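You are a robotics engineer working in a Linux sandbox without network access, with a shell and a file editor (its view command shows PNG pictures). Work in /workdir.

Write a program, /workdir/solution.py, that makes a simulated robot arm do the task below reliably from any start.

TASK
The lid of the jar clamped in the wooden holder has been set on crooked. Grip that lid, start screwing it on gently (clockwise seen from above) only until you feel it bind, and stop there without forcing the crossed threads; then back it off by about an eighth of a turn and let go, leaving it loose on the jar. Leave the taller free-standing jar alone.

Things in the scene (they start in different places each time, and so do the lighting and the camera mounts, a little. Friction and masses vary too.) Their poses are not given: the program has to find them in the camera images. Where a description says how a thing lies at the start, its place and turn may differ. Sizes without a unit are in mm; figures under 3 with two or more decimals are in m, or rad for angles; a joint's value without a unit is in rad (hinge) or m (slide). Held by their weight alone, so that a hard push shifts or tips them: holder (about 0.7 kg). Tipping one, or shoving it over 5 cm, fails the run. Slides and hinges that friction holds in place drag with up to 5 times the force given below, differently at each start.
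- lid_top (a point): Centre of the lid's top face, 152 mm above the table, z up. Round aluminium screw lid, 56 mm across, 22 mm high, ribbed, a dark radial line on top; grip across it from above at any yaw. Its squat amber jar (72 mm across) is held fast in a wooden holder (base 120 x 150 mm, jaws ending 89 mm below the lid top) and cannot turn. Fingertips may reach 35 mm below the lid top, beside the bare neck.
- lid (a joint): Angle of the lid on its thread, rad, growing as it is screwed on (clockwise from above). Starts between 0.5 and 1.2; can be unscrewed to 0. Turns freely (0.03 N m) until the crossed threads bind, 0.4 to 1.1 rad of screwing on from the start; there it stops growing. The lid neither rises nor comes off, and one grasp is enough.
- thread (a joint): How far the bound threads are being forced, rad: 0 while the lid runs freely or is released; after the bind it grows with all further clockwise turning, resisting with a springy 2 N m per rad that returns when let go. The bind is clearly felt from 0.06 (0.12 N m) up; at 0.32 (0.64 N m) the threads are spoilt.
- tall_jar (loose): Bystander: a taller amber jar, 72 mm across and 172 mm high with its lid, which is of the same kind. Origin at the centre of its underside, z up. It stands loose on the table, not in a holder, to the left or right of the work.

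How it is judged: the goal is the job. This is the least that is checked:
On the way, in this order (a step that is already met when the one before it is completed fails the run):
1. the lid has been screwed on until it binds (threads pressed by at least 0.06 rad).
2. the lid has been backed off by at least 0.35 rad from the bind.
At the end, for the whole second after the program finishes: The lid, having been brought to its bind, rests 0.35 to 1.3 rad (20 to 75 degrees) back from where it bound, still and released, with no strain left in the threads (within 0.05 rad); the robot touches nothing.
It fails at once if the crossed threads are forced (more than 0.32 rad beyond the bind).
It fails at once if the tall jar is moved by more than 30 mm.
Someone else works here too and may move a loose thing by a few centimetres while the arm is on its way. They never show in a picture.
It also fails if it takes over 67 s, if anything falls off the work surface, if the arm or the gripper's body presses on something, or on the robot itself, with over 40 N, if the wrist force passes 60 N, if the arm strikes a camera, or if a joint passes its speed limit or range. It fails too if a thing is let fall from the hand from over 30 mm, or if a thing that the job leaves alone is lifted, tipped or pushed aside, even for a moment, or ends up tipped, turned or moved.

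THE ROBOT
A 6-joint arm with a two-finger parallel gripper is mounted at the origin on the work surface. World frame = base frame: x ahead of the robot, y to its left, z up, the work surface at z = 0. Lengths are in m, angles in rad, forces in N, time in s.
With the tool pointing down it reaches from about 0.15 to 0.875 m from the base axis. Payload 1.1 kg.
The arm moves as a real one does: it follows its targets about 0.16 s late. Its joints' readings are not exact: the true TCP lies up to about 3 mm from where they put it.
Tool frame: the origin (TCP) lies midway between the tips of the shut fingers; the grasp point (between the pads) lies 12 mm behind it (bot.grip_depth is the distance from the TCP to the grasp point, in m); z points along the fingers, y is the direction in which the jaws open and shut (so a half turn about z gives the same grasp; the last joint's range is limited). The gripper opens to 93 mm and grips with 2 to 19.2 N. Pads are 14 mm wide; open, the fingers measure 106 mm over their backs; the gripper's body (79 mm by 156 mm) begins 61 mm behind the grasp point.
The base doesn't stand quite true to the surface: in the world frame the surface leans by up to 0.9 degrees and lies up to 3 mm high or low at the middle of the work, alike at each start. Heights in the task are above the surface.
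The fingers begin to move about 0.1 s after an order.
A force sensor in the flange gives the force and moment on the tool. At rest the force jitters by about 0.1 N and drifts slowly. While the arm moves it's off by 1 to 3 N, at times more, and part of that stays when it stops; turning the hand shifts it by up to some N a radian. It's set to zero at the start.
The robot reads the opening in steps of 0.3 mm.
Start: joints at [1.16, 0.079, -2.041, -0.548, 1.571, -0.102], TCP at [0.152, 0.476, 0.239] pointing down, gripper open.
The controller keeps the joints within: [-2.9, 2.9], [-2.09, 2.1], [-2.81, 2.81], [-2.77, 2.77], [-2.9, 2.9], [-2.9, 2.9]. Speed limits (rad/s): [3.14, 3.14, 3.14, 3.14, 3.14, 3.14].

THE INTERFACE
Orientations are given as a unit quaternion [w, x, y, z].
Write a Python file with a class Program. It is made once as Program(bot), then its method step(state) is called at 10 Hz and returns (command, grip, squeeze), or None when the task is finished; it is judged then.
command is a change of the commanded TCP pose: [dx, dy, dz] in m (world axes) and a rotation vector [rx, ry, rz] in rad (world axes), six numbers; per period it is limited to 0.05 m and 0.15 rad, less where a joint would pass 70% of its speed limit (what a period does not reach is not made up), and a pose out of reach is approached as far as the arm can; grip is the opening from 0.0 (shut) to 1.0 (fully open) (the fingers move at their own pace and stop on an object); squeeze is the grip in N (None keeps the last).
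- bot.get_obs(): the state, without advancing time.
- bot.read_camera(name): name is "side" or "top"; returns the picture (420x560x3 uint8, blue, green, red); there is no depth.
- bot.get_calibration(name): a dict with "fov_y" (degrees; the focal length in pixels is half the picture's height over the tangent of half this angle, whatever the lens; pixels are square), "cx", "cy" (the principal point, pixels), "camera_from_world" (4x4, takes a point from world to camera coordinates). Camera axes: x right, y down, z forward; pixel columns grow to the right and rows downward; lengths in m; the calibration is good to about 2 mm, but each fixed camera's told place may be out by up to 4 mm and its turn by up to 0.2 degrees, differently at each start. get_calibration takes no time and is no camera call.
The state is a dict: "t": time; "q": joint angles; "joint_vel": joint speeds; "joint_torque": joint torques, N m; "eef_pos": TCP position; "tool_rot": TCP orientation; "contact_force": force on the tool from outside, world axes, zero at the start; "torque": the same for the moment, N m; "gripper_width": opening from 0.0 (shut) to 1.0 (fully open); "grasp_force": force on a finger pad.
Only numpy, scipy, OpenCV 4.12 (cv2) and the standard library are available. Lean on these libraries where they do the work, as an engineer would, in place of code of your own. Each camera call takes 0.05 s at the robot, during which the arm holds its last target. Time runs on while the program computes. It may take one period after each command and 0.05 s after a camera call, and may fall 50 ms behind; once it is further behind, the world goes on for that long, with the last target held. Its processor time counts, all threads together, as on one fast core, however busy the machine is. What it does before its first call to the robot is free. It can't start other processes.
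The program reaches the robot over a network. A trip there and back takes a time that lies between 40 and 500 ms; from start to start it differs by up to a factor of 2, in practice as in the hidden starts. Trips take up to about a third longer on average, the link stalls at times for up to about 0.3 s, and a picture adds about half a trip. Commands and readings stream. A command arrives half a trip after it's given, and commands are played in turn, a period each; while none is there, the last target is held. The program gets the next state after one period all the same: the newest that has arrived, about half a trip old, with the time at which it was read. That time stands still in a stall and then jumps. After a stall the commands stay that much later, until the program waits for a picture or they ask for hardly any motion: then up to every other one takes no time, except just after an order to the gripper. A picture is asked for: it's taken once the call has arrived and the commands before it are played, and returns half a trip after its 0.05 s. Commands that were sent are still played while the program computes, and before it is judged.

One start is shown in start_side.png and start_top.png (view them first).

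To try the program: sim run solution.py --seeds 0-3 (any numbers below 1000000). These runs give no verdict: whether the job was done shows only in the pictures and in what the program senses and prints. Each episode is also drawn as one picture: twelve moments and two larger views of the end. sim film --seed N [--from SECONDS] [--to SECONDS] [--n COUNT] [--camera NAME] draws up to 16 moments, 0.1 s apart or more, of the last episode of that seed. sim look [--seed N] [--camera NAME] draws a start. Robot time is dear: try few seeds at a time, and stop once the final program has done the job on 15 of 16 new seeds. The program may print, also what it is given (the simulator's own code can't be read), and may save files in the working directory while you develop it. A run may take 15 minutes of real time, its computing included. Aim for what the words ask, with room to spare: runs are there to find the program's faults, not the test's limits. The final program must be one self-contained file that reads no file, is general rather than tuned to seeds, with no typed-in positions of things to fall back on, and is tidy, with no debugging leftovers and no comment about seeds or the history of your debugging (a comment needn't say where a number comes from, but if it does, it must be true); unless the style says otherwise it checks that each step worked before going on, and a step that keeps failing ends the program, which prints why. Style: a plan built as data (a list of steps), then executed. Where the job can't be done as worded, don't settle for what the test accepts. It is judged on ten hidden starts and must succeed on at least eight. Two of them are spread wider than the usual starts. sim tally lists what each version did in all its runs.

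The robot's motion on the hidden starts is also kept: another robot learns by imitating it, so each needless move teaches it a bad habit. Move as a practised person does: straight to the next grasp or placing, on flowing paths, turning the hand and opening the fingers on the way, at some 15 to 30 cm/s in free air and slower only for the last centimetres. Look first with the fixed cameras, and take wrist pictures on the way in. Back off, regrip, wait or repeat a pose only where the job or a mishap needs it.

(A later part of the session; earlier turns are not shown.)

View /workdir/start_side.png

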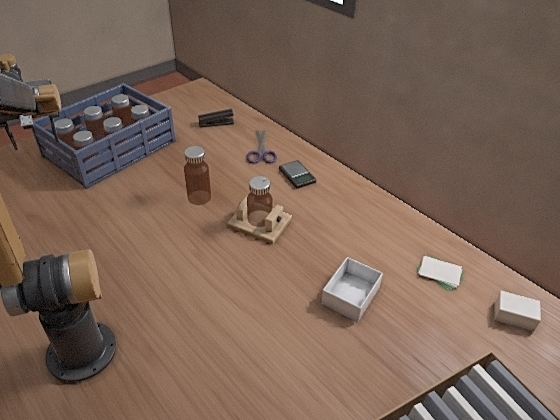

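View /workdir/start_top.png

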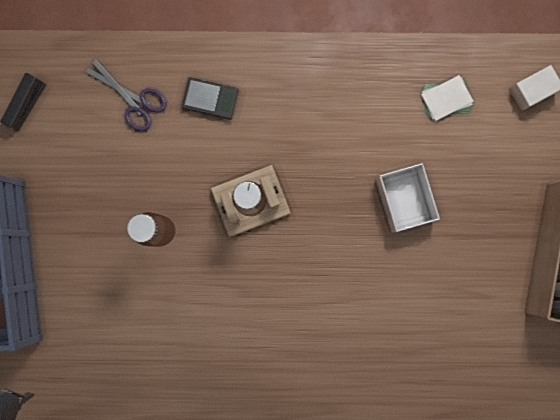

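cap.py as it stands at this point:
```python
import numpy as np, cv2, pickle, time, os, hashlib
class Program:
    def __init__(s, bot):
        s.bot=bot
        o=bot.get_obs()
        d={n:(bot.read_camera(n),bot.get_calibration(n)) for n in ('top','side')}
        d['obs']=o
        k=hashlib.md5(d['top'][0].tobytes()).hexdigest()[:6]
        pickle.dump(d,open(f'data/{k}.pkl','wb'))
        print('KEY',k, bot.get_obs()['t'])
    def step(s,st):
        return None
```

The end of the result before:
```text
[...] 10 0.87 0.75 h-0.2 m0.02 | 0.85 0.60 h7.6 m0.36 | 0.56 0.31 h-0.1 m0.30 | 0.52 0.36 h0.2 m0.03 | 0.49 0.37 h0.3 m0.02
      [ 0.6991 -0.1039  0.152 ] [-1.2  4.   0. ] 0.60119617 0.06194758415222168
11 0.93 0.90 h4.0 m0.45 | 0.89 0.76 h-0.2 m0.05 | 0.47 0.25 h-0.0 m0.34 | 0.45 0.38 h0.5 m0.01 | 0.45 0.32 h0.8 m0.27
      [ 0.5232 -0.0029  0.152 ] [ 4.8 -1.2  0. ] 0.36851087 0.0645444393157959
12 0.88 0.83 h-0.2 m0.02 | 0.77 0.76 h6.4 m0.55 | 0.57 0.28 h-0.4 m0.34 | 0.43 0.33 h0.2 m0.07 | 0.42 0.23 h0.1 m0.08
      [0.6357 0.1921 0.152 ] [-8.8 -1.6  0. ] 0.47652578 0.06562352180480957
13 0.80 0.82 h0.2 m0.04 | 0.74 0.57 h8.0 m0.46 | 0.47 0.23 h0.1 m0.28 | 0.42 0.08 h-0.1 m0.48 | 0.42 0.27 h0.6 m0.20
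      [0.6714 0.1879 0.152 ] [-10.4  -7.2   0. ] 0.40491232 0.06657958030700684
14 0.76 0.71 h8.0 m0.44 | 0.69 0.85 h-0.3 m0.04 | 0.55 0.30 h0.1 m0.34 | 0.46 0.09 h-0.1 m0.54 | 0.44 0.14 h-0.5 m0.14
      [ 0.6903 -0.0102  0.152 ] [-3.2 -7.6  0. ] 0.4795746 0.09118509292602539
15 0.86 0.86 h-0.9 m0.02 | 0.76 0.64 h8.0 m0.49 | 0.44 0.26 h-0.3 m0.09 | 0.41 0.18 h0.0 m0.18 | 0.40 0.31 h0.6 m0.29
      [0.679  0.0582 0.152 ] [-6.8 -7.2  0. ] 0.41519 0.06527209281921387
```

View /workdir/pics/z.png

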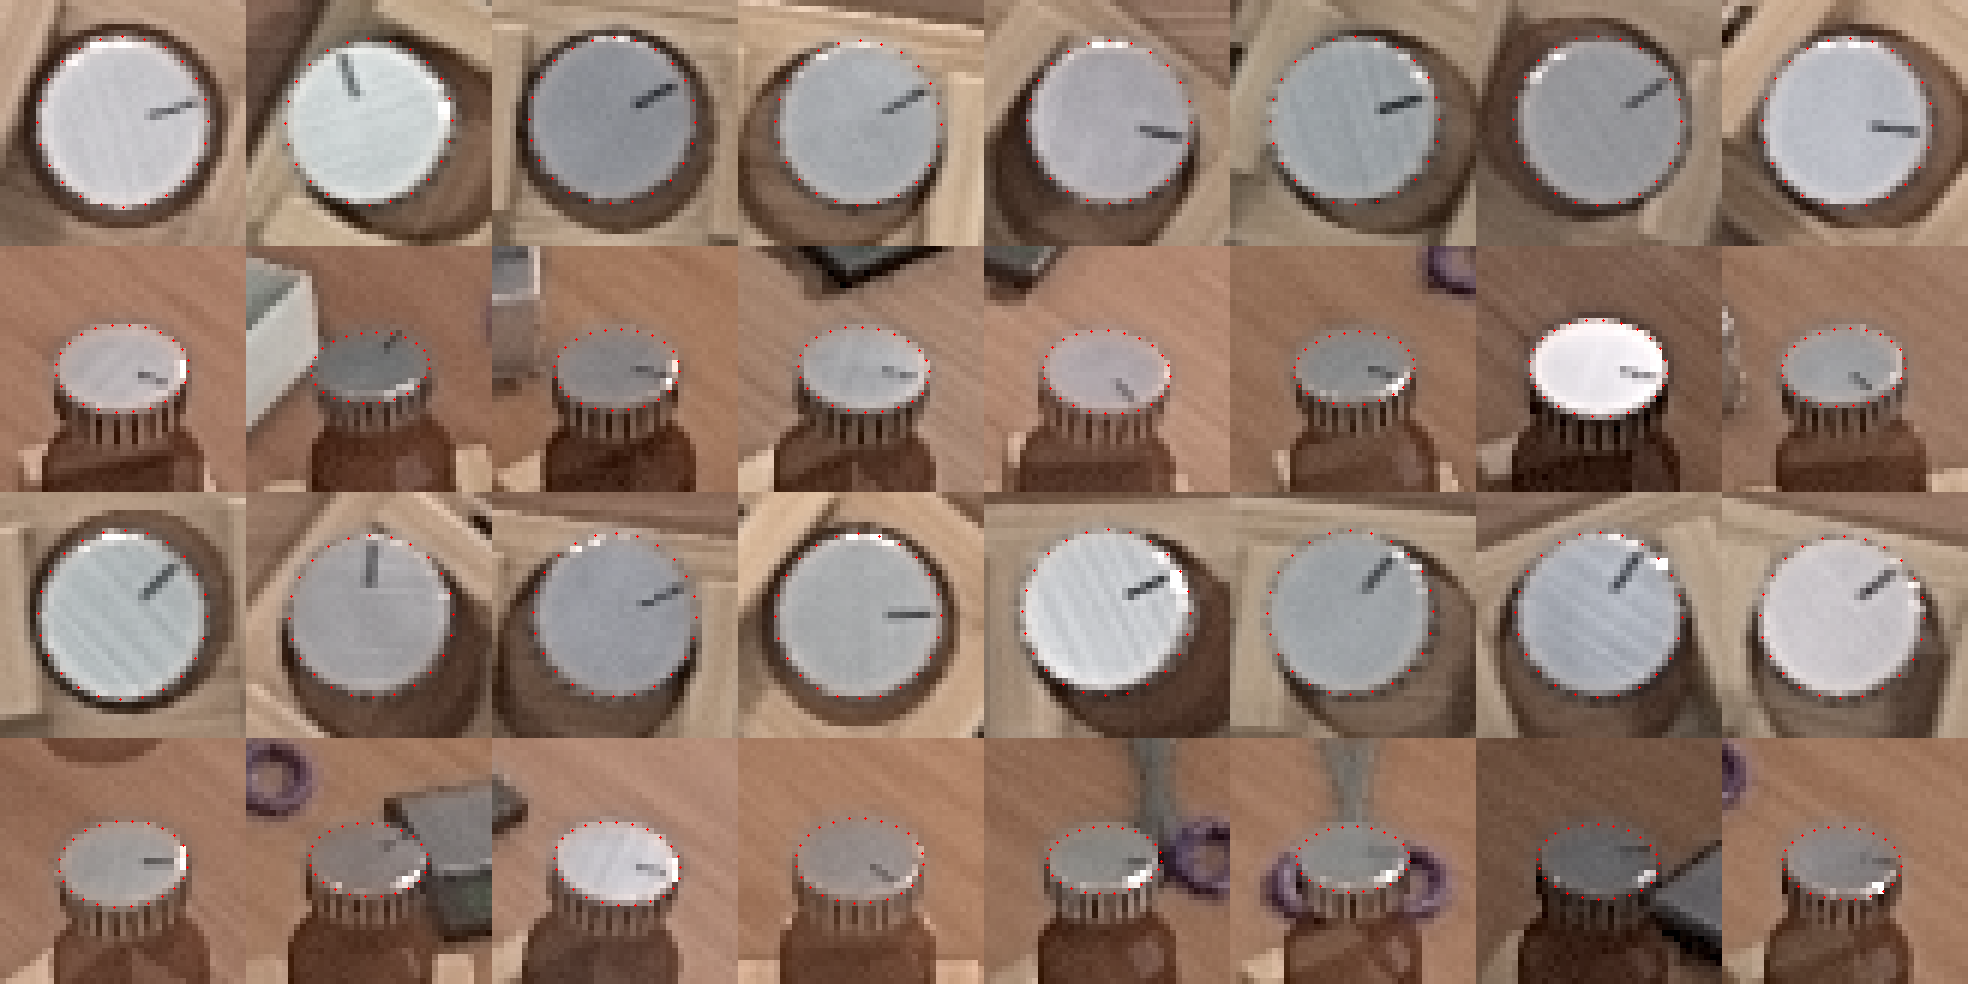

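```bash
cd /workdir; cat > exp_tail.py <<'E'

import pickle,hashlib
def triangulate(views, centres):
    px=[v.project(c) for v,c in zip(views,centres)]
    def res(p):
        r=[(v.project(p)-q)*np.linalg.norm(p-v.origin)/v.focal/0.003 for v,q in zip(views,px)]
        return np.append(r,(p[2]-LID_HEIGHT)/0.004)
    return least_squares(res,centres[0]).x
def rot(s): return Rotation.from_quat(s['tool_rot'],scalar_first=True)
def yaw(s):
    m=rot(s).as_matrix(); return np.arctan2(m[1,0],m[0,0])
class Program:
    def __init__(s,bot):
        s.bot=bot; s.s=bot.get_obs(); s.g=s.run(); s.ph='';s.log=[];s.pics=[]
        s.p=np.array(s.s['eef_pos']); s.y=yaw(s.s); s.grip=1.; s.sq=2.
    def cmd(s,p=None,y=None):
        p=s.p if p is None else p; y=s.y if y is None else y
        c=np.r_[p-s.p,0,0,y-s.y]; s.p=np.array(p); s.y=y
        return c,s.grip,s.sq
    def view(s,n):
        v=View(s.bot,n); s.pics.append((s.ph,n,v.image.astype(np.uint8),s.bot.get_calibration(n),s.bot.get_obs())); return v
    def run(s):
        top,side=s.view('top'),s.view('side')
        c=max(lid_candidates(top)[:2],key=lambda c:holder_score(top,c[0]))[0]
        cs,_=fit_rim(side,c,0.024); L=triangulate([top,side],[c,cs]); print('lid',L,s.bot.grip_depth,mark(top,c)); s.L=L
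        p0,y0=s.p.copy(),s.y; H=L+[0,0,0.06]; d=L-side.origin; y1=np.arctan2(d[1],d[0])
        s.ph='go'
        for u in np.linspace(0,1,30)[1:]:
            u=u*u*(3-2*u); yield s.cmd(p0+(H-p0)*u,y0+(y1-y0)*u)
        s.view('side');s.view('top')
        s.ph='down'
        for u in np.linspace(0,1,12)[1:]:
            u=u*u*(3-2*u); yield s.cmd(H-[0,0,0.083*u])
        for i in range(8): yield s.cmd()
        s.view('side')
        s.ph='close'; s.grip=0.
        for i in range(15): yield s.cmd()
        s.ph='sq'; s.sq=15
        for i in range(8): yield s.cmd()
        s.view('side')
        s.ph='turn'; t0=s.s['torque'][2]; ys=s.y
        while s.s['torque'][2]-t0<0.22 and ys-s.y<1.35:
            yield s.cmd(y=max(s.y-0.025,yaw(s.s)-0.1))
        s.ph='hold'
        for i in range(8): yield s.cmd()
        s.view('side')
        s.ph='back'; yb=s.y
        for u in np.linspace(0,1,18)[1:]:
            u=u*u*(3-2*u); yield s.cmd(y=yb-0.9*u)
        for i in range(5): yield s.cmd()
        s.ph='open'; s.grip=1.
        for i in range(10): yield s.cmd()
        s.ph='up'; p0=s.p
        for u in np.linspace(0,1,8)[1:]:
            u=u*u*(3-2*u); yield s.cmd(p0+[0,0,0.07*u])
        s.view('side')
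    def step(s,st):
        s.s=st; r=next(s.g,None); s.log.append((s.ph,st,s.p.copy(),s.y))
        if r is None:
            k=hashlib.md5(s.pics[0][2].tobytes()).hexdigest()[:6]; print('KEY',k)
            pickle.dump((s.log,s.pics,s.L),open(f'data/{k}.pkl','wb'))
        return r
E
cat > go.sh <<'E'
sim run $1 --seeds $2 | tee last.log
python3 - <<'P'
import re,os
for l in open('last.log'):
    m=re.match(r'seed (\d+)',l)
    if m: s=m[1]
    m=re.search(r'KEY (\w+)',l)
    if m: os.replace(f'data/{m[1]}.pkl',f'data/r{s}.pkl')
P
E
cat > show.py <<'E'
import pickle,sys,numpy as np
from scipy.spatial.transform import Rotation as R
log,pics,L=pickle.load(open(f'data/r{sys.argv[1]}.pkl','rb'))
t0=float(sys.argv[2]) if len(sys.argv)>2 else 0
t1=float(sys.argv[3]) if len(sys.argv)>3 else 99
f=lambda v,fm:' '.join(fm%x for x in v)
for ph,s,p,y in log:
    if not t0<=s['t']<=t1: continue
    m=R.from_quat(s['tool_rot'],scalar_first=True).as_matrix()
    print('%-5s %5.2f c %s m %s y %6.3f %6.3f F %s T %s w %4.1f g %4.1f'%(ph[:5],s['t'],f((p-L)*1e3,'%5.1f'),f((s['eef_pos']-L)*1e3,'%5.1f'),y,np.arctan2(m[1,0],m[0,0]),f(s['contact_force'],'%5.2f'),f(s['torque'],'%6.3f'),s['gripper_width']*93,s['grasp_force']))
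print(m[:,2],s['q'])
E
cat vis.py exp_tail.py > exp.py; bash go.sh exp.py 0-1; python3 show.py 0 2.5
```

```text
seed 0: ran (19.96 s)
  peaks (forces smoothed over 0.04 s; joint_speed as a share of its limit): {'wrist_N': 3.13, 'joint_speed': 0.25}
  printed:
    lid [ 0.48812346 -0.00260991  0.14837543] 0.0115 (np.float64(4.956735075663896), np.float32(0.36678463))
    KEY 8ec022
seed 1: ran (19.98 s)
  peaks (forces smoothed over 0.04 s; joint_speed as a share of its limit): {'wrist_N': 4.67, 'joint_speed': 0.25}
  printed:
    lid [0.55568219 0.20865889 0.1462222 ] 0.0115 (np.float64(0.41887902047863906), np.float32(0.388142))
    KEY 018e34
seed 0 drawn, picture: /workdir/pics/film_18_0.png
seed 1 drawn, picture: /workdir/pics/film_18_1.png
2 run
go     2.51 c -37.2  53.0  63.2 m -85.8 121.9  68.9 y  0.935  0.986 F  1.66 -1.60 -0.97 T -0.039 -0.097 -0.014 w 93.1 g  0.0
go     2.60 c -26.6  37.8  62.3 m -72.3 102.4  67.7 y  0.923  0.971 F  2.35 -1.66 -0.47 T -0.039 -0.109 -0.005 w 93.1 g  0.0
go     2.71 c -17.4  24.8  61.5 m -57.3  80.9  66.4 y  0.913  0.955 F  2.83 -0.23 -1.12 T -0.040 -0.113 -0.024 w 93.1 g  0.0
go     2.81 c -10.1  14.3  60.9 m -44.7  62.8  65.3 y  0.905  0.941 F  3.32 -1.13 -0.63 T -0.055 -0.116 -0.016 w 93.1 g  0.0
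go     2.91 c  -4.6   6.5  60.4 m -33.4  46.5  64.3 y  0.899  0.928 F  3.84 -1.80 -0.41 T -0.061 -0.129 -0.021 w 93.1 g  0.0
go     3.00 c  -1.2   1.7  60.1 m -24.3  33.5  63.5 y  0.895  0.918 F  2.84 -2.62  0.02 T -0.059 -0.128 -0.013 w 93.1 g  0.0
go     3.11 c   0.0  -0.0  60.0 m -14.8  20.7  62.6 y  0.894  0.909 F  4.25 -0.32 -0.34 T -0.056 -0.138 -0.012 w 93.1 g  0.0
down   3.20 c   0.0   0.0  58.1 m  -8.6  12.3  61.9 y  0.894  0.902 F  3.10 -1.73 -0.24 T -0.054 -0.134 -0.016 w 93.1 g  0.0
down   3.67 c   0.0   0.0  52.8 m   0.1   0.9  61.0 y  0.894  0.895 F  2.99 -0.66 -0.38 T -0.029 -0.110 -0.024 w 93.1 g  0.0
down   3.77 c   0.0   0.0  44.8 m   0.3   0.8  61.0 y  0.894  0.894 F  3.03 -1.06 -0.16 T -0.037 -0.109 -0.013 w 93.1 g  0.0
down   3.88 c   0.0   0.0  35.1 m   1.3   0.6  60.1 y  0.894  0.894 F  3.54 -1.14  0.26 T -0.034 -0.123 -0.012 w 93.1 g  0.0
down   3.97 c   0.0   0.0  24.1 m   1.2   0.6  56.1 y  0.894  0.894 F  3.21 -1.22 -0.15 T -0.035 -0.115 -0.024 w 93.1 g  0.0
down   4.07 c   0.0   0.0  12.9 m   0.8   0.6  48.6 y  0.894  0.894 F  3.50 -1.30  1.10 T -0.039 -0.121 -0.017 w 93.1 g  0.0
down   4.17 c   0.0   0.0   1.9 m   0.6   0.6  39.2 y  0.894  0.894 F  3.23 -1.93 -0.01 T -0.030 -0.122 -0.023 w 93.1 g  0.0
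down   4.28 c   0.0   0.0  -7.8 m   0.5   0.6  27.7 y  0.894  0.894 F  3.82 -1.34  0.49 T -0.032 -0.134 -0.019 w 93.1 g  0.0
down   4.38 c   0.0   0.0 -15.8 m   0.5   0.6  16.7 y  0.894  0.894 F  2.95 -0.59  0.10 T -0.040 -0.128 -0.012 w 93.1 g  0.0
down   4.47 c   0.0   0.0 -21.1 m   0.4   0.5   6.6 y  0.894  0.894 F  3.61 -0.70 -0.52 T -0.052 -0.133 -0.017 w 93.1 g  0.0
down   4.57 c   0.0   0.0 -23.0 m   0.3   0.6  -3.5 y  0.894  0.894 F  4.02 -1.12 -0.58 T -0.048 -0.133 -0.015 w 93.1 g  0.0
down   4.66 c   0.0   0.0 -23.0 m   0.2   0.6 -11.4 y  0.894  0.894 F  3.68 -1.70 -0.36 T -0.035 -0.125 -0.013 w 93.1 g  0.0
down   4.78 c   0.0   0.0 -23.0 m   0.1   0.6 -18.4 y  0.894  0.894 F  3.22 -1.89 -0.22 T -0.047 -0.119 -0.025 w 93.1 g  0.0
down   4.87 c   0.0   0.0 -23.0 m   0.1   0.6 -21.1 y  0.894  0.894 F  3.46 -1.61 -0.13 T -0.048 -0.123 -0.013 w 93.1 g  0.0
down   4.97 c   0.0   0.0 -23.0 m   0.3   0.6 -21.7 y  0.894  0.894 F  3.51 -1.15 -0.10 T -0.038 -0.119 -0.018 w 93.1 g  0.0
down   5.08 c   0.0   0.0 -23.0 m   0.4   0.5 -21.7 y  0.894  0.894 F  3.53 -1.37 -0.29 T -0.042 -0.125 -0.017 w 93.1 g  0.0
down   5.17 c   0.0   0.0 -23.0 m   0.4   0.5 -21.7 y  0.894  0.894 F  3.19 -1.45 -0.14 T -0.044 -0.121 -0.014 w 93.1 g  0.0
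down   5.28 c   0.0   0.0 -23.0 m   0.3   0.6 -21.9 y  0.894  0.894 F  3.28 -1.43 -0.11 T -0.045 -0.120 -0.017 w 93.1 g  0.0
down   5.38 c   0.0   0.0 -23.0 m   0.3   0.6 -21.9 y  0.894  0.894 F  3.41 -1.08 -0.14 T -0.051 -0.122 -0.024 w 93.1 g  0.0
close  5.47 c   0.0   0.0 -23.0 m   0.3   0.6 -22.0 y  0.894  0.894 F  3.33 -1.32 -0.09 T -0.045 -0.122 -0.015 w 93.1 g  0.0
close  5.73 c   0.0   0.0 -23.0 m   0.3   0.6 -22.0 y  0.894  0.894 F  3.50 -1.37  0.24 T -0.047 -0.131 -0.016 w 93.1 g  0.0
close  5.83 c   0.0   0.0 -23.0 m   0.3   0.6 -22.1 y  0.894  0.894 F  3.42 -1.29 -0.24 T -0.048 -0.124 -0.017 w 90.9 g  0.0
close  5.93 c   0.0   0.0 -23.0 m   0.3   0.6 -22.0 y  0.894  0.894 F  3.49 -1.04 -0.30 T -0.043 -0.123 -0.023 w 67.9 g  0.0
close  6.03 c   0.0   0.0 -23.0 m   0.2   0.7 -22.1 y  0.894  0.894 F  3.87 -0.94 -0.09 T -0.018 -0.148 -0.011 w 56.0 g  2.0
close  6.13 c   0.0   0.0 -23.0 m   0.2   0.7 -22.1 y  0.894  0.894 F  3.70 -0.93 -0.21 T -0.037 -0.173 -0.010 w 56.0 g  2.0
close  6.23 c   0.0   0.0 -23.0 m   0.2   0.7 -22.1 y  0.894  0.894 F  3.73 -0.87 -0.13 T -0.049 -0.178 -0.016 w 56.0 g  2.0
close  6.33 c   0.0   0.0 -23.0 m   0.2   0.7 -22.1 y  0.894  0.894 F  3.93 -0.95 -0.36 T -0.043 -0.175 -0.011 w 56.0 g  2.0
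close  6.42 c   0.0   0.0 -23.0 m   0.2   0.7 -22.1 y  0.894  0.894 F  3.72 -0.93 -0.51 T -0.033 -0.174 -0.004 w 56.0 g  2.0
close  6.53 c   0.0   0.0 -23.0 m   0.2   0.7 -22.1 y  0.894  0.894 F  3.71 -0.84 -0.44 T -0.039 -0.171 -0.012 w 56.0 g  2.0
close  6.63 c   0.0   0.0 -23.0 m   0.2   0.7 -22.1 y  0.894  0.894 F  3.73 -0.72 -0.16 T -0.042 -0.175 -0.008 w 56.0 g  2.0
close  6.72 c   0.0   0.0 -23.0 m   0.2   0.7 -22.1 y  0.894  0.894 F  4.02 -0.99 -0.13 T -0.037 -0.175 -0.010 w 56.0 g  2.0
close  6.83 c   0.0   0.0 -23.0 m   0.2   0.7 -22.1 y  0.894  0.894 F  3.49 -0.69 -0.13 T -0.044 -0.176  0.001 w 56.0 g  2.0
close  6.92 c   0.0   0.0 -23.0 m   0.2   0.7 -22.1 y  0.894  0.894 F  3.78 -0.67 -0.44 T -0.028 -0.179 -0.014 w 56.0 g  2.0
close  7.03 c   0.0   0.0 -23.0 m   0.2   0.7 -22.1 y  0.894  0.894 F  3.91 -1.14 -0.27 T -0.042 -0.173 -0.014 w 56.0 g  2.0
sq     7.13 c   0.0   0.0 -23.0 m   0.2   0.7 -22.1 y  0.894  0.894 F  3.66 -0.92 -0.40 T -0.034 -0.175 -0.012 w 56.0 g  2.0
sq     7.23 c   0.0   0.0 -23.0 m   0.2   0.7 -22.1 y  0.894  0.894 F  4.12 -0.82 -0.32 T -0.045 -0.202 -0.005 w 55.8 g 15.0
sq     7.33 c   0.0   0.0 -23.0 m   0.2   0.7 -22.1 y  0.894  0.894 F  3.91 -0.82 -0.54 T -0.049 -0.205 -0.011 w 55.8 g 15.0
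sq     7.43 c   0.0   0.0 -23.0 m   0.2   0.7 -22.1 y  0.894  0.894 F  4.06 -0.98 -0.31 T -0.051 -0.204 -0.008 w 55.8 g 15.0
sq     7.53 c   0.0   0.0 -23.0 m   0.2   0.7 -22.1 y  0.894  0.894 F  4.01 -0.98 -0.46 T -0.051 -0.208 -0.007 w 55.8 g 15.0
sq     7.62 c   0.0   0.0 -23.0 m   0.2   0.7 -22.1 y  0.894  0.894 F  3.95 -0.88 -0.65 T -0.056 -0.202 -0.006 w 55.8 g 15.0
sq     7.73 c   0.0   0.0 -23.0 m   0.2   0.7 -22.1 y  0.894  0.894 F  4.12 -0.88 -0.22 T -0.049 -0.206 -0.014 w 55.8 g 15.0
sq     7.81 c   0.0   0.0 -23.0 m   0.2   0.7 -22.1 y  0.894  0.894 F  4.08 -1.09 -0.52 T -0.053 -0.206 -0.011 w 55.8 g 15.0
turn   7.93 c   0.0   0.0 -23.0 m   0.2   0.7 -22.1 y  0.869  0.894 F  4.23 -0.92 -0.48 T -0.045 -0.209 -0.016 w 55.8 g 15.0
turn   8.20 c   0.0   0.0 -23.0 m   0.2   0.7 -22.1 y  0.844  0.894 F  4.20 -1.02 -0.45 T -0.051 -0.208 -0.008 w 55.8 g 15.0
turn   8.31 c   0.0   0.0 -23.0 m   0.2   0.7 -22.1 y  0.819  0.890 F  3.96 -1.21 -0.11 T -0.057 -0.218 -0.002 w 55.8 g 15.0
turn   8.41 c   0.0   0.0 -23.0 m   0.2   0.7 -22.1 y  0.794  0.873 F  4.40 -1.54 -0.20 T -0.063 -0.289  0.035 w 55.8 g 15.0
turn   8.49 c   0.0   0.0 -23.0 m   0.2   0.6 -22.1 y  0.769  0.854 F  4.48 -1.46  0.23 T -0.043 -0.206  0.075 w 55.8 g 15.0
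turn   8.60 c   0.0   0.0 -23.0 m   0.2   0.6 -22.1 y  0.744  0.828 F  4.34 -1.96  0.10 T -0.050 -0.152  0.076 w 55.8 g 15.0
turn   8.71 c   0.0   0.0 -23.0 m   0.2   0.6 -22.1 y  0.719  0.801 F  4.40 -2.25  0.73 T -0.038 -0.150  0.071 w 55.8 g 15.0
turn   8.81 c   0.0   0.0 -23.0 m   0.2   0.6 -22.1 y  0.694  0.776 F  4.78 -1.96  0.17 T -0.042 -0.160  0.072 w 55.8 g 15.0
turn   8.90 c   0.0   0.0 -23.0 m   0.2   0.6 -22.1 y  0.669  0.753 F  4.67 -2.36  0.42 T -0.054 -0.165  0.074 w 55.8 g 15.0
turn   9.00 c   0.0   0.0 -23.0 m   0.2   0.6 -22.1 y  0.644  0.728 F  4.88 -2.87  1.16 T -0.074 -0.195  0.065 w 55.8 g 15.0
turn   9.10 c   0.0   0.0 -23.0 m   0.2   0.5 -22.1 y  0.619  0.703 F  4.96 -2.70  0.72 T -0.088 -0.207  0.064 w 55.8 g 15.0
turn   9.20 c   0.0   0.0 -23.0 m   0.2   0.5 -22.1 y  0.594  0.677 F  5.76 -3.26  0.93 T -0.090 -0.239  0.064 w 55.8 g 15.0
turn   9.31 c   0.0   0.0 -23.0 m   0.2   0.5 -22.1 y  0.569  0.651 F  5.91 -3.56  1.08 T -0.104 -0.257  0.059 w 55.8 g 15.0
turn   9.41 c   0.0   0.0 -23.0 m   0.2   0.5 -22.1 y  0.544  0.627 F  5.83 -3.29  1.39 T -0.123 -0.256  0.053 w 55.8 g 15.0
turn   9.45 c   0.0   0.0 -23.0 m   0.2   0.5 -22.1 y  0.519  0.617 F  6.08 -3.43  1.16 T -0.129 -0.263  0.057 w 55.8 g 15.0
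turn   9.59 c   0.0   0.0 -23.0 m   0.1   0.5 -22.1 y  0.494  0.582 F  6.73 -3.98  1.52 T -0.144 -0.277  0.055 w 55.8 g 15.0
turn   9.71 c   0.0   0.0 -23.0 m   0.1   0.5 -22.1 y  0.469  0.552 F  6.31 -4.45  0.74 T -0.171 -0.257  0.056 w 55.8 g 15.0
turn   9.81 c   0.0   0.0 -23.0 m   0.2   0.5 -22.1 y  0.444  0.528 F  6.80 -4.91  0.92 T -0.201 -0.299  0.056 w 55.8 g 15.0
turn   9.91 c   0.0   0.0 -23.0 m   0.2   0.5 -22.1 y  0.419  0.504 F  6.48 -4.30  1.09 T -0.129 -0.258  0.048 w 55.8 g 15.0
turn  10.01 c   0.0   0.0 -23.0 m   0.2   0.5 -22.1 y  0.394  0.479 F  6.34 -4.54  0.51 T -0.154 -0.242  0.055 w 55.8 g 15.0
turn  10.11 c   0.0   0.0 -23.0 m   0.1   0.5 -22.1 y  0.369  0.455 F  6.93 -4.50  1.21 T -0.135 -0.261  0.047 w 55.8 g 15.0
turn  10.21 c   0.0   0.0 -23.0 m   0.2   0.5 -22.1 y  0.344  0.429 F  6.87 -4.80  0.59 T -0.162 -0.278  0.044 w 55.8 g 15.0
turn  10.29 c   0.0   0.0 -23.0 m   0.2   0.5 -22.1 y  0.319  0.409 F  7.41 -5.63  0.91 T -0.170 -0.282  0.038 w 55.8 g 15.0
turn  10.40 c   0.0   0.0 -23.0 m   0.2   0.5 -22.1 y  0.294  0.382 F  7.21 -5.05  0.99 T -0.158 -0.281  0.031 w 55.8 g 15.0
turn  10.51 c   0.0   0.0 -23.0 m   0.2   0.5 -22.1 y  0.269  0.355 F  7.54 -5.54  1.04 T -0.157 -0.297  0.037 w 55.8 g 15.0
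turn  10.60 c   0.0   0.0 -23.0 m   0.2   0.5 -22.1 y  0.244  0.332 F  7.87 -5.93  1.01 T -0.169 -0.262  0.032 w 55.8 g 15.0
turn  10.71 c   0.0   0.0 -23.0 m   0.2   0.5 -22.1 y  0.219  0.305 F  7.82 -6.27  0.82 T -0.158 -0.289  0.022 w 55.8 g 15.0
turn  10.80 c   0.0   0.0 -23.0 m   0.2   0.5 -22.1 y  0.194  0.282 F  7.39 -6.56  0.52 T -0.159 -0.294  0.020 w 55.8 g 15.0
turn  10.89 c   0.0   0.0 -23.0 m   0.2   0.5 -22.1 y  0.169  0.259 F  8.02 -6.58  0.71 T -0.154 -0.298  0.015 w 55.8 g 15.0
turn  11.00 c   0.0   0.0 -23.0 m   0.2   0.5 -22.1 y  0.144  0.232 F  8.43 -6.66 -0.42 T -0.171 -0.310  0.019 w 55.8 g 15.0
turn  11.11 c   0.0   0.0 -23.0 m   0.2   0.5 -22.1 y  0.119  0.204 F  7.75 -7.44 -0.27 T -0.191 -0.311  0.012 w 55.8 g 15.0
turn  11.19 c   0.0   0.0 -23.0 m   0.2   0.6 -22.1 y  0.094  0.184 F  7.63 -7.04 -0.24 T -0.202 -0.309  0.014 w 55.8 g 15.0
turn  11.31 c   0.0   0.0 -23.0 m   0.2   0.5 -22.1 y  0.069  0.155 F  7.83 -7.79 -0.09 T -0.193 -0.310  0.003 w 55.8 g 15.0
turn  11.41 c   0.0   0.0 -23.0 m   0.2   0.6 -22.1 y  0.044  0.130 F  8.49 -8.22 -0.41 T -0.203 -0.320 -0.003 w 55.8 g 15.0
turn  11.50 c   0.0   0.0 -23.0 m   0.2   0.6 -22.1 y  0.019  0.107 F  8.23 -7.95 -0.84 T -0.211 -0.330 -0.002 w 55.8 g 15.0
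turn  11.61 c   0.0   0.0 -23.0 m   0.2   0.6 -22.1 y -0.006  0.080 F  8.10 -8.35  0.16 T -0.208 -0.337 -0.001 w 55.8 g 15.0
turn  11.68 c   0.0   0.0 -23.0 m   0.2   0.5 -22.1 y -0.031  0.061 F  8.67 -8.76  0.53 T -0.224 -0.347 -0.003 w 55.8 g 15.0
turn  11.81 c   0.0   0.0 -23.0 m   0.2   0.6 -22.1 y -0.056  0.030 F  8.62 -8.93 -0.10 T -0.230 -0.353 -0.019 w 55.8 g 15.0
turn  11.89 c   0.0   0.0 -23.0 m   0.2   0.6 -22.1 y -0.081  0.009 F  9.34 -9.63 -0.52 T -0.237 -0.364 -0.020 w 55.8 g 15.0
turn  12.00 c   0.0   0.0 -23.0 m   0.2   0.6 -22.1 y -0.106 -0.018 F  8.91 -9.68 -0.50 T -0.252 -0.354 -0.028 w 55.8 g 15.0
turn  12.10 c   0.0   0.0 -23.0 m   0.2   0.6 -22.1 y -0.131 -0.043 F  8.64 -9.77 -0.43 T -0.248 -0.354 -0.013 w 55.8 g 15.0
turn  12.20 c   0.0   0.0 -23.0 m   0.2   0.6 -22.1 y -0.156 -0.068 F  8.84 -9.99  0.06 T -0.253 -0.364 -0.025 w 55.8 g 15.0
turn  12.31 c   0.0   0.0 -23.0 m   0.2   0.6 -22.1 y -0.181 -0.096 F  8.47 -9.90 -0.10 T -0.257 -0.359 -0.027 w 55.8 g 15.0
turn  12.38 c   0.0   0.0 -23.0 m   0.2   0.6 -22.1 y -0.206 -0.114 F  8.23 -9.96 -0.02 T -0.269 -0.353 -0.032 w 55.8 g 15.0
turn  12.51 c   0.0   0.0 -23.0 m   0.2   0.5 -22.1 y -0.231 -0.146 F  9.01 -10.00 -0.44 T -0.283 -0.392 -0.043 w 55.8 g 15.0
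turn  12.58 c   0.0   0.0 -23.0 m   0.2   0.6 -22.1 y -0.256 -0.164 F  9.06 -10.52 -0.35 T -0.287 -0.383 -0.042 w 55.8 g 15.0
turn  12.69 c   0.0   0.0 -23.0 m   0.2   0.6 -22.1 y -0.281 -0.191 F  8.47 -11.28 -0.40 T -0.296 -0.382 -0.039 w 55.8 g 15.0
turn  12.81 c   0.0   0.0 -23.0 m   0.2   0.6 -22.1 y -0.306 -0.220 F  9.01 -10.91 -0.34 T -0.319 -0.388 -0.048 w 55.8 g 15.0
turn  12.91 c   0.0   0.0 -23.0 m   0.2   0.7 -22.1 y -0.331 -0.245 F  8.57 -12.15 -0.71 T -0.327 -0.374 -0.054 w 55.8 g 15.0
turn  13.01 c   0.0   0.0 -23.0 m   0.2   0.7 -22.1 y -0.356 -0.270 F  9.06 -12.60 -0.37 T -0.322 -0.391 -0.056 w 55.8 g 15.0
turn  13.11 c   0.0   0.0 -23.0 m   0.2   0.7 -22.1 y -0.381 -0.295 F  8.70 -11.92 -0.69 T -0.320 -0.384 -0.059 w 55.8 g 15.0
turn  13.21 c   0.0   0.0 -23.0 m   0.2   0.7 -22.1 y -0.406 -0.320 F  8.62 -12.85 -0.50 T -0.347 -0.378 -0.059 w 55.8 g 15.0
turn  13.30 c   0.0   0.0 -23.0 m   0.2   0.7 -22.1 y -0.431 -0.343 F  8.49 -13.39 -1.48 T -0.356 -0.371 -0.070 w 55.8 g 15.0
turn  13.40 c   0.0   0.0 -23.0 m   0.2   0.7 -22.1 y -0.456 -0.368 F  7.87 -12.98 -0.86 T -0.341 -0.360 -0.056 w 55.8 g 15.0
hold  13.50 c   0.0   0.0 -23.0 m   0.2   0.7 -22.1 y -0.456 -0.393 F  7.82 -12.95 -0.89 T -0.341 -0.373 -0.066 w 55.8 g 15.0
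hold  13.61 c   0.0   0.0 -23.0 m   0.2   0.7 -22.1 y -0.456 -0.420 F  8.23 -13.51 -0.94 T -0.360 -0.394 -0.071 w 55.8 g 15.0
hold  13.71 c   0.0   0.0 -23.0 m   0.2   0.7 -22.1 y -0.456 -0.442 F  8.05 -14.04 -0.96 T -0.367 -0.391 -0.079 w 55.8 g 15.0
hold  13.81 c   0.0   0.0 -23.0 m   0.2   0.7 -22.1 y -0.456 -0.452 F  7.93 -13.91 -0.89 T -0.358 -0.394 -0.077 w 55.8 g 15.0
hold  13.90 c   0.0   0.0 -23.0 m   0.2   0.7 -22.1 y -0.456 -0.455 F  8.02 -13.81 -0.72 T -0.356 -0.389 -0.076 w 55.8 g 15.0
hold  13.99 c   0.0   0.0 -23.0 m   0.2   0.7 -22.1 y -0.456 -0.456 F  8.05 -13.85 -0.63 T -0.355 -0.390 -0.065 w 55.8 g 15.0
hold  14.11 c   0.0   0.0 -23.0 m   0.2   0.7 -22.1 y -0.456 -0.456 F  7.99 -13.59 -0.76 T -0.354 -0.382 -0.075 w 55.8 g 15.0
hold  14.21 c   0.0   0.0 -23.0 m   0.2   0.7 -22.1 y -0.456 -0.456 F  8.05 -13.72 -0.60 T -0.339 -0.389 -0.074 w 55.8 g 15.0
back  14.31 c   0.0   0.0 -23.0 m   0.2   0.7 -22.1 y -0.465 -0.456 F  8.10 -13.76 -0.83 T -0.346 -0.387 -0.071 w 55.8 g 15.0
back  14.58 c   0.0   0.0 -23.0 m   0.2   0.7 -22.1 y -0.490 -0.456 F  8.13 -13.44 -1.05 T -0.343 -0.385 -0.066 w 55.8 g 15.0
back  14.68 c   0.0   0.0 -23.0 m   0.2   0.7 -22.1 y -0.530 -0.457 F  7.89 -13.40 -0.95 T -0.333 -0.384 -0.073 w 55.8 g 15.0
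back  14.79 c   0.0   0.0 -23.0 m   0.2   0.7 -22.1 y -0.582 -0.465 F  8.01 -13.95 -0.81 T -0.354 -0.392 -0.072 w 55.8 g 15.0
back  14.89 c   0.0   0.0 -23.0 m   0.2   0.7 -22.1 y -0.644 -0.486 F  7.87 -14.55 -0.79 T -0.365 -0.394 -0.076 w 55.8 g 15.0
back  14.98 c   0.0   0.0 -23.0 m   0.2   0.6 -22.1 y -0.713 -0.517 F  7.22 -14.28 -1.26 T -0.374 -0.383 -0.079 w 55.8 g 15.0
back  15.07 c   0.0   0.0 -23.0 m   0.2   0.7 -22.1 y -0.788 -0.559 F  7.24 -14.89 -0.38 T -0.396 -0.382 -0.085 w 55.8 g 15.0
back  15.19 c   0.0   0.0 -23.0 m   0.2   0.7 -22.1 y -0.866 -0.625 F  7.85 -15.12 -0.39 T -0.402 -0.389 -0.087 w 55.8 g 15.0
back  15.28 c   0.0   0.0 -23.0 m   0.2   0.7 -22.1 y -0.946 -0.679 F  7.15 -16.09 -1.27 T -0.414 -0.390 -0.092 w 55.8 g 15.0
back  15.39 c   0.0   0.0 -23.0 m   0.2   0.7 -22.1 y -1.024 -0.763 F  6.62 -17.26 -1.07 T -0.434 -0.384 -0.103 w 55.8 g 15.0
back  15.47 c   0.0   0.0 -23.0 m   0.2   0.7 -22.1 y -1.099 -0.826 F  5.78 -17.35 -1.25 T -0.455 -0.374 -0.099 w 55.8 g 15.0
back  15.59 c   0.0   0.0 -23.0 m   0.2   0.7 -22.1 y -1.168 -0.917 F  5.75 -18.31 -1.18 T -0.466 -0.401 -0.114 w 55.8 g 15.0
back  15.67 c   0.0   0.0 -23.0 m   0.2   0.7 -22.1 y -1.230 -0.976 F  5.82 -18.12 -1.93 T -0.485 -0.392 -0.114 w 55.8 g 15.0
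back  15.79 c   0.0   0.0 -23.0 m   0.2   0.7 -22.1 y -1.282 -1.070 F  4.74 -18.32 -1.83 T -0.491 -0.385 -0.111 w 55.8 g 15.0
back  15.89 c   0.0   0.0 -23.0 m   0.2   0.7 -22.1 y -1.321 -1.141 F  3.92 -18.91 -1.73 T -0.516 -0.386 -0.116 w 55.8 g 15.0
back  15.99 c   0.0   0.0 -23.0 m   0.2   0.7 -22.1 y -1.347 -1.205 F  2.58 -19.34 -1.25 T -0.533 -0.385 -0.123 w 55.8 g 15.0
back  16.09 c   0.0   0.0 -23.0 m   0.2   0.7 -22.1 y -1.356 -1.259 F  2.85 -19.19 -1.64 T -0.539 -0.382 -0.115 w 55.8 g 15.0
back  16.19 c   0.0   0.0 -23.0 m   0.2   0.7 -22.1 y -1.356 -1.303 F  2.94 -19.94 -2.21 T -0.571 -0.407 -0.134 w 55.8 g 15.0
back  16.27 c   0.0   0.0 -23.0 m   0.2   0.6 -22.1 y -1.356 -1.329 F  2.10 -20.05 -1.73 T -0.568 -0.396 -0.132 w 55.8 g 15.0
back  16.38 c   0.0   0.0 -23.0 m   0.2   0.7 -22.1 y -1.356 -1.347 F  1.17 -20.34 -1.94 T -0.577 -0.377 -0.129 w 55.8 g 15.0
back  16.49 c   0.0   0.0 -23.0 m   0.2   0.7 -22.1 y -1.356 -1.354 F  1.79 -20.02 -2.01 T -0.577 -0.385 -0.124 w 55.8 g 15.0
back  16.57 c   0.0   0.0 -23.0 m   0.2   0.7 -22.1 y -1.356 -1.355 F  1.75 -19.87 -2.09 T -0.575 -0.388 -0.126 w 55.8 g 15.0
open  16.68 c   0.0   0.0 -23.0 m   0.3   0.7 -22.1 y -1.356 -1.356 F  1.43 -19.63 -2.58 T -0.551 -0.355 -0.124 w 55.8 g 15.0
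open  16.78 c   0.0   0.0 -23.0 m   0.3   0.7 -22.1 y -1.356 -1.356 F  1.48 -19.85 -2.35 T -0.558 -0.351 -0.119 w 55.8 g 15.0
open  16.89 c   0.0   0.0 -23.0 m   0.3   0.7 -22.1 y -1.356 -1.356 F  1.65 -19.87 -2.52 T -0.559 -0.346 -0.126 w 55.8 g 15.0
open  16.98 c   0.0   0.0 -23.0 m   0.5   0.4 -21.9 y -1.356 -1.356 F  1.72 -20.69  0.19 T -0.737 -0.059 -0.199 w 63.9 g  0.0
open  17.09 c   0.0   0.0 -23.0 m   0.7   0.4 -21.7 y -1.356 -1.356 F  1.40 -20.70  0.39 T -0.724 -0.061 -0.193 w 88.0 g  0.0
open  17.19 c   0.0   0.0 -23.0 m   0.7   0.4 -21.7 y -1.356 -1.356 F  1.38 -20.66  0.33 T -0.717 -0.056 -0.191 w 92.3 g  0.0
open  17.27 c   0.0   0.0 -23.0 m   0.7   0.4 -21.7 y -1.356 -1.356 F  1.39 -20.44  0.08 T -0.732 -0.053 -0.205 w 92.8 g  0.0
open  17.39 c   0.0   0.0 -23.0 m   0.7   0.4 -21.7 y -1.356 -1.356 F  1.60 -20.86  0.33 T -0.719 -0.050 -0.199 w 93.1 g  0.0
open  17.48 c   0.0   0.0 -23.0 m   0.7   0.4 -21.7 y -1.356 -1.356 F  1.29 -20.61 -0.07 T -0.731 -0.044 -0.202 w 93.1 g  0.0
open  17.59 c   0.0   0.0 -23.0 m   0.7   0.4 -21.7 y -1.356 -1.356 F  1.44 -20.44  0.09 T -0.729 -0.045 -0.197 w 93.1 g  0.0
up    17.68 c   0.0   0.0 -19.1 m   0.7   0.4 -21.7 y -1.356 -1.356 F  1.04 -20.51  0.09 T -0.722 -0.047 -0.199 w 93.1 g  0.0
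up    17.78 c   0.0   0.0  -9.1 m   0.7   0.4 -21.7 y -1.356 -1.356 F  1.31 -20.59  0.07 T -0.718 -0.046 -0.194 w 93.1 g  0.0
up    17.88 c   0.0   0.0   4.6 m   0.7   0.4 -21.7 y -1.356 -1.356 F  1.17 -20.50  0.06 T -0.717 -0.049 -0.196 w 93.1 g  0.0
up    17.99 c   0.0   0.0  19.4 m   0.1   0.4 -21.4 y -1.356 -1.356 F  1.37 -20.27 -0.03 T -0.713 -0.066 -0.187 w 93.1 g  0.0
up    18.09 c   0.0   0.0  33.1 m  -0.2   0.5 -16.4 y -1.356 -1.356 F  0.84 -20.89 -0.09 T -0.728 -0.051 -0.196 w 93.1 g  0.0
up    18.19 c   0.0   0.0  43.1 m   0.1   0.4  -5.8 y -1.356 -1.356 F  0.39 -22.07 -0.86 T -0.748 -0.029 -0.194 w 93.1 g  0.0
up    18.29 c   0.0   0.0  47.0 m   0.4   0.4   7.8 y -1.356 -1.356 F  2.36 -20.95  0.07 T -0.727 -0.066 -0.197 w 93.1 g  0.0
up    18.38 c   0.0   0.0  47.0 m   0.6   0.4  19.9 y -1.356 -1.356 F  2.00 -19.99  1.07 T -0.711 -0.053 -0.205 w 93.1 g  0.0
[ 2.01089635e-05 -1.02125177e-03 -9.99999478e-01] [-0.10876026  0.17886592 -2.16203515 -0.77023559  1.56978329  1.24709812]
```

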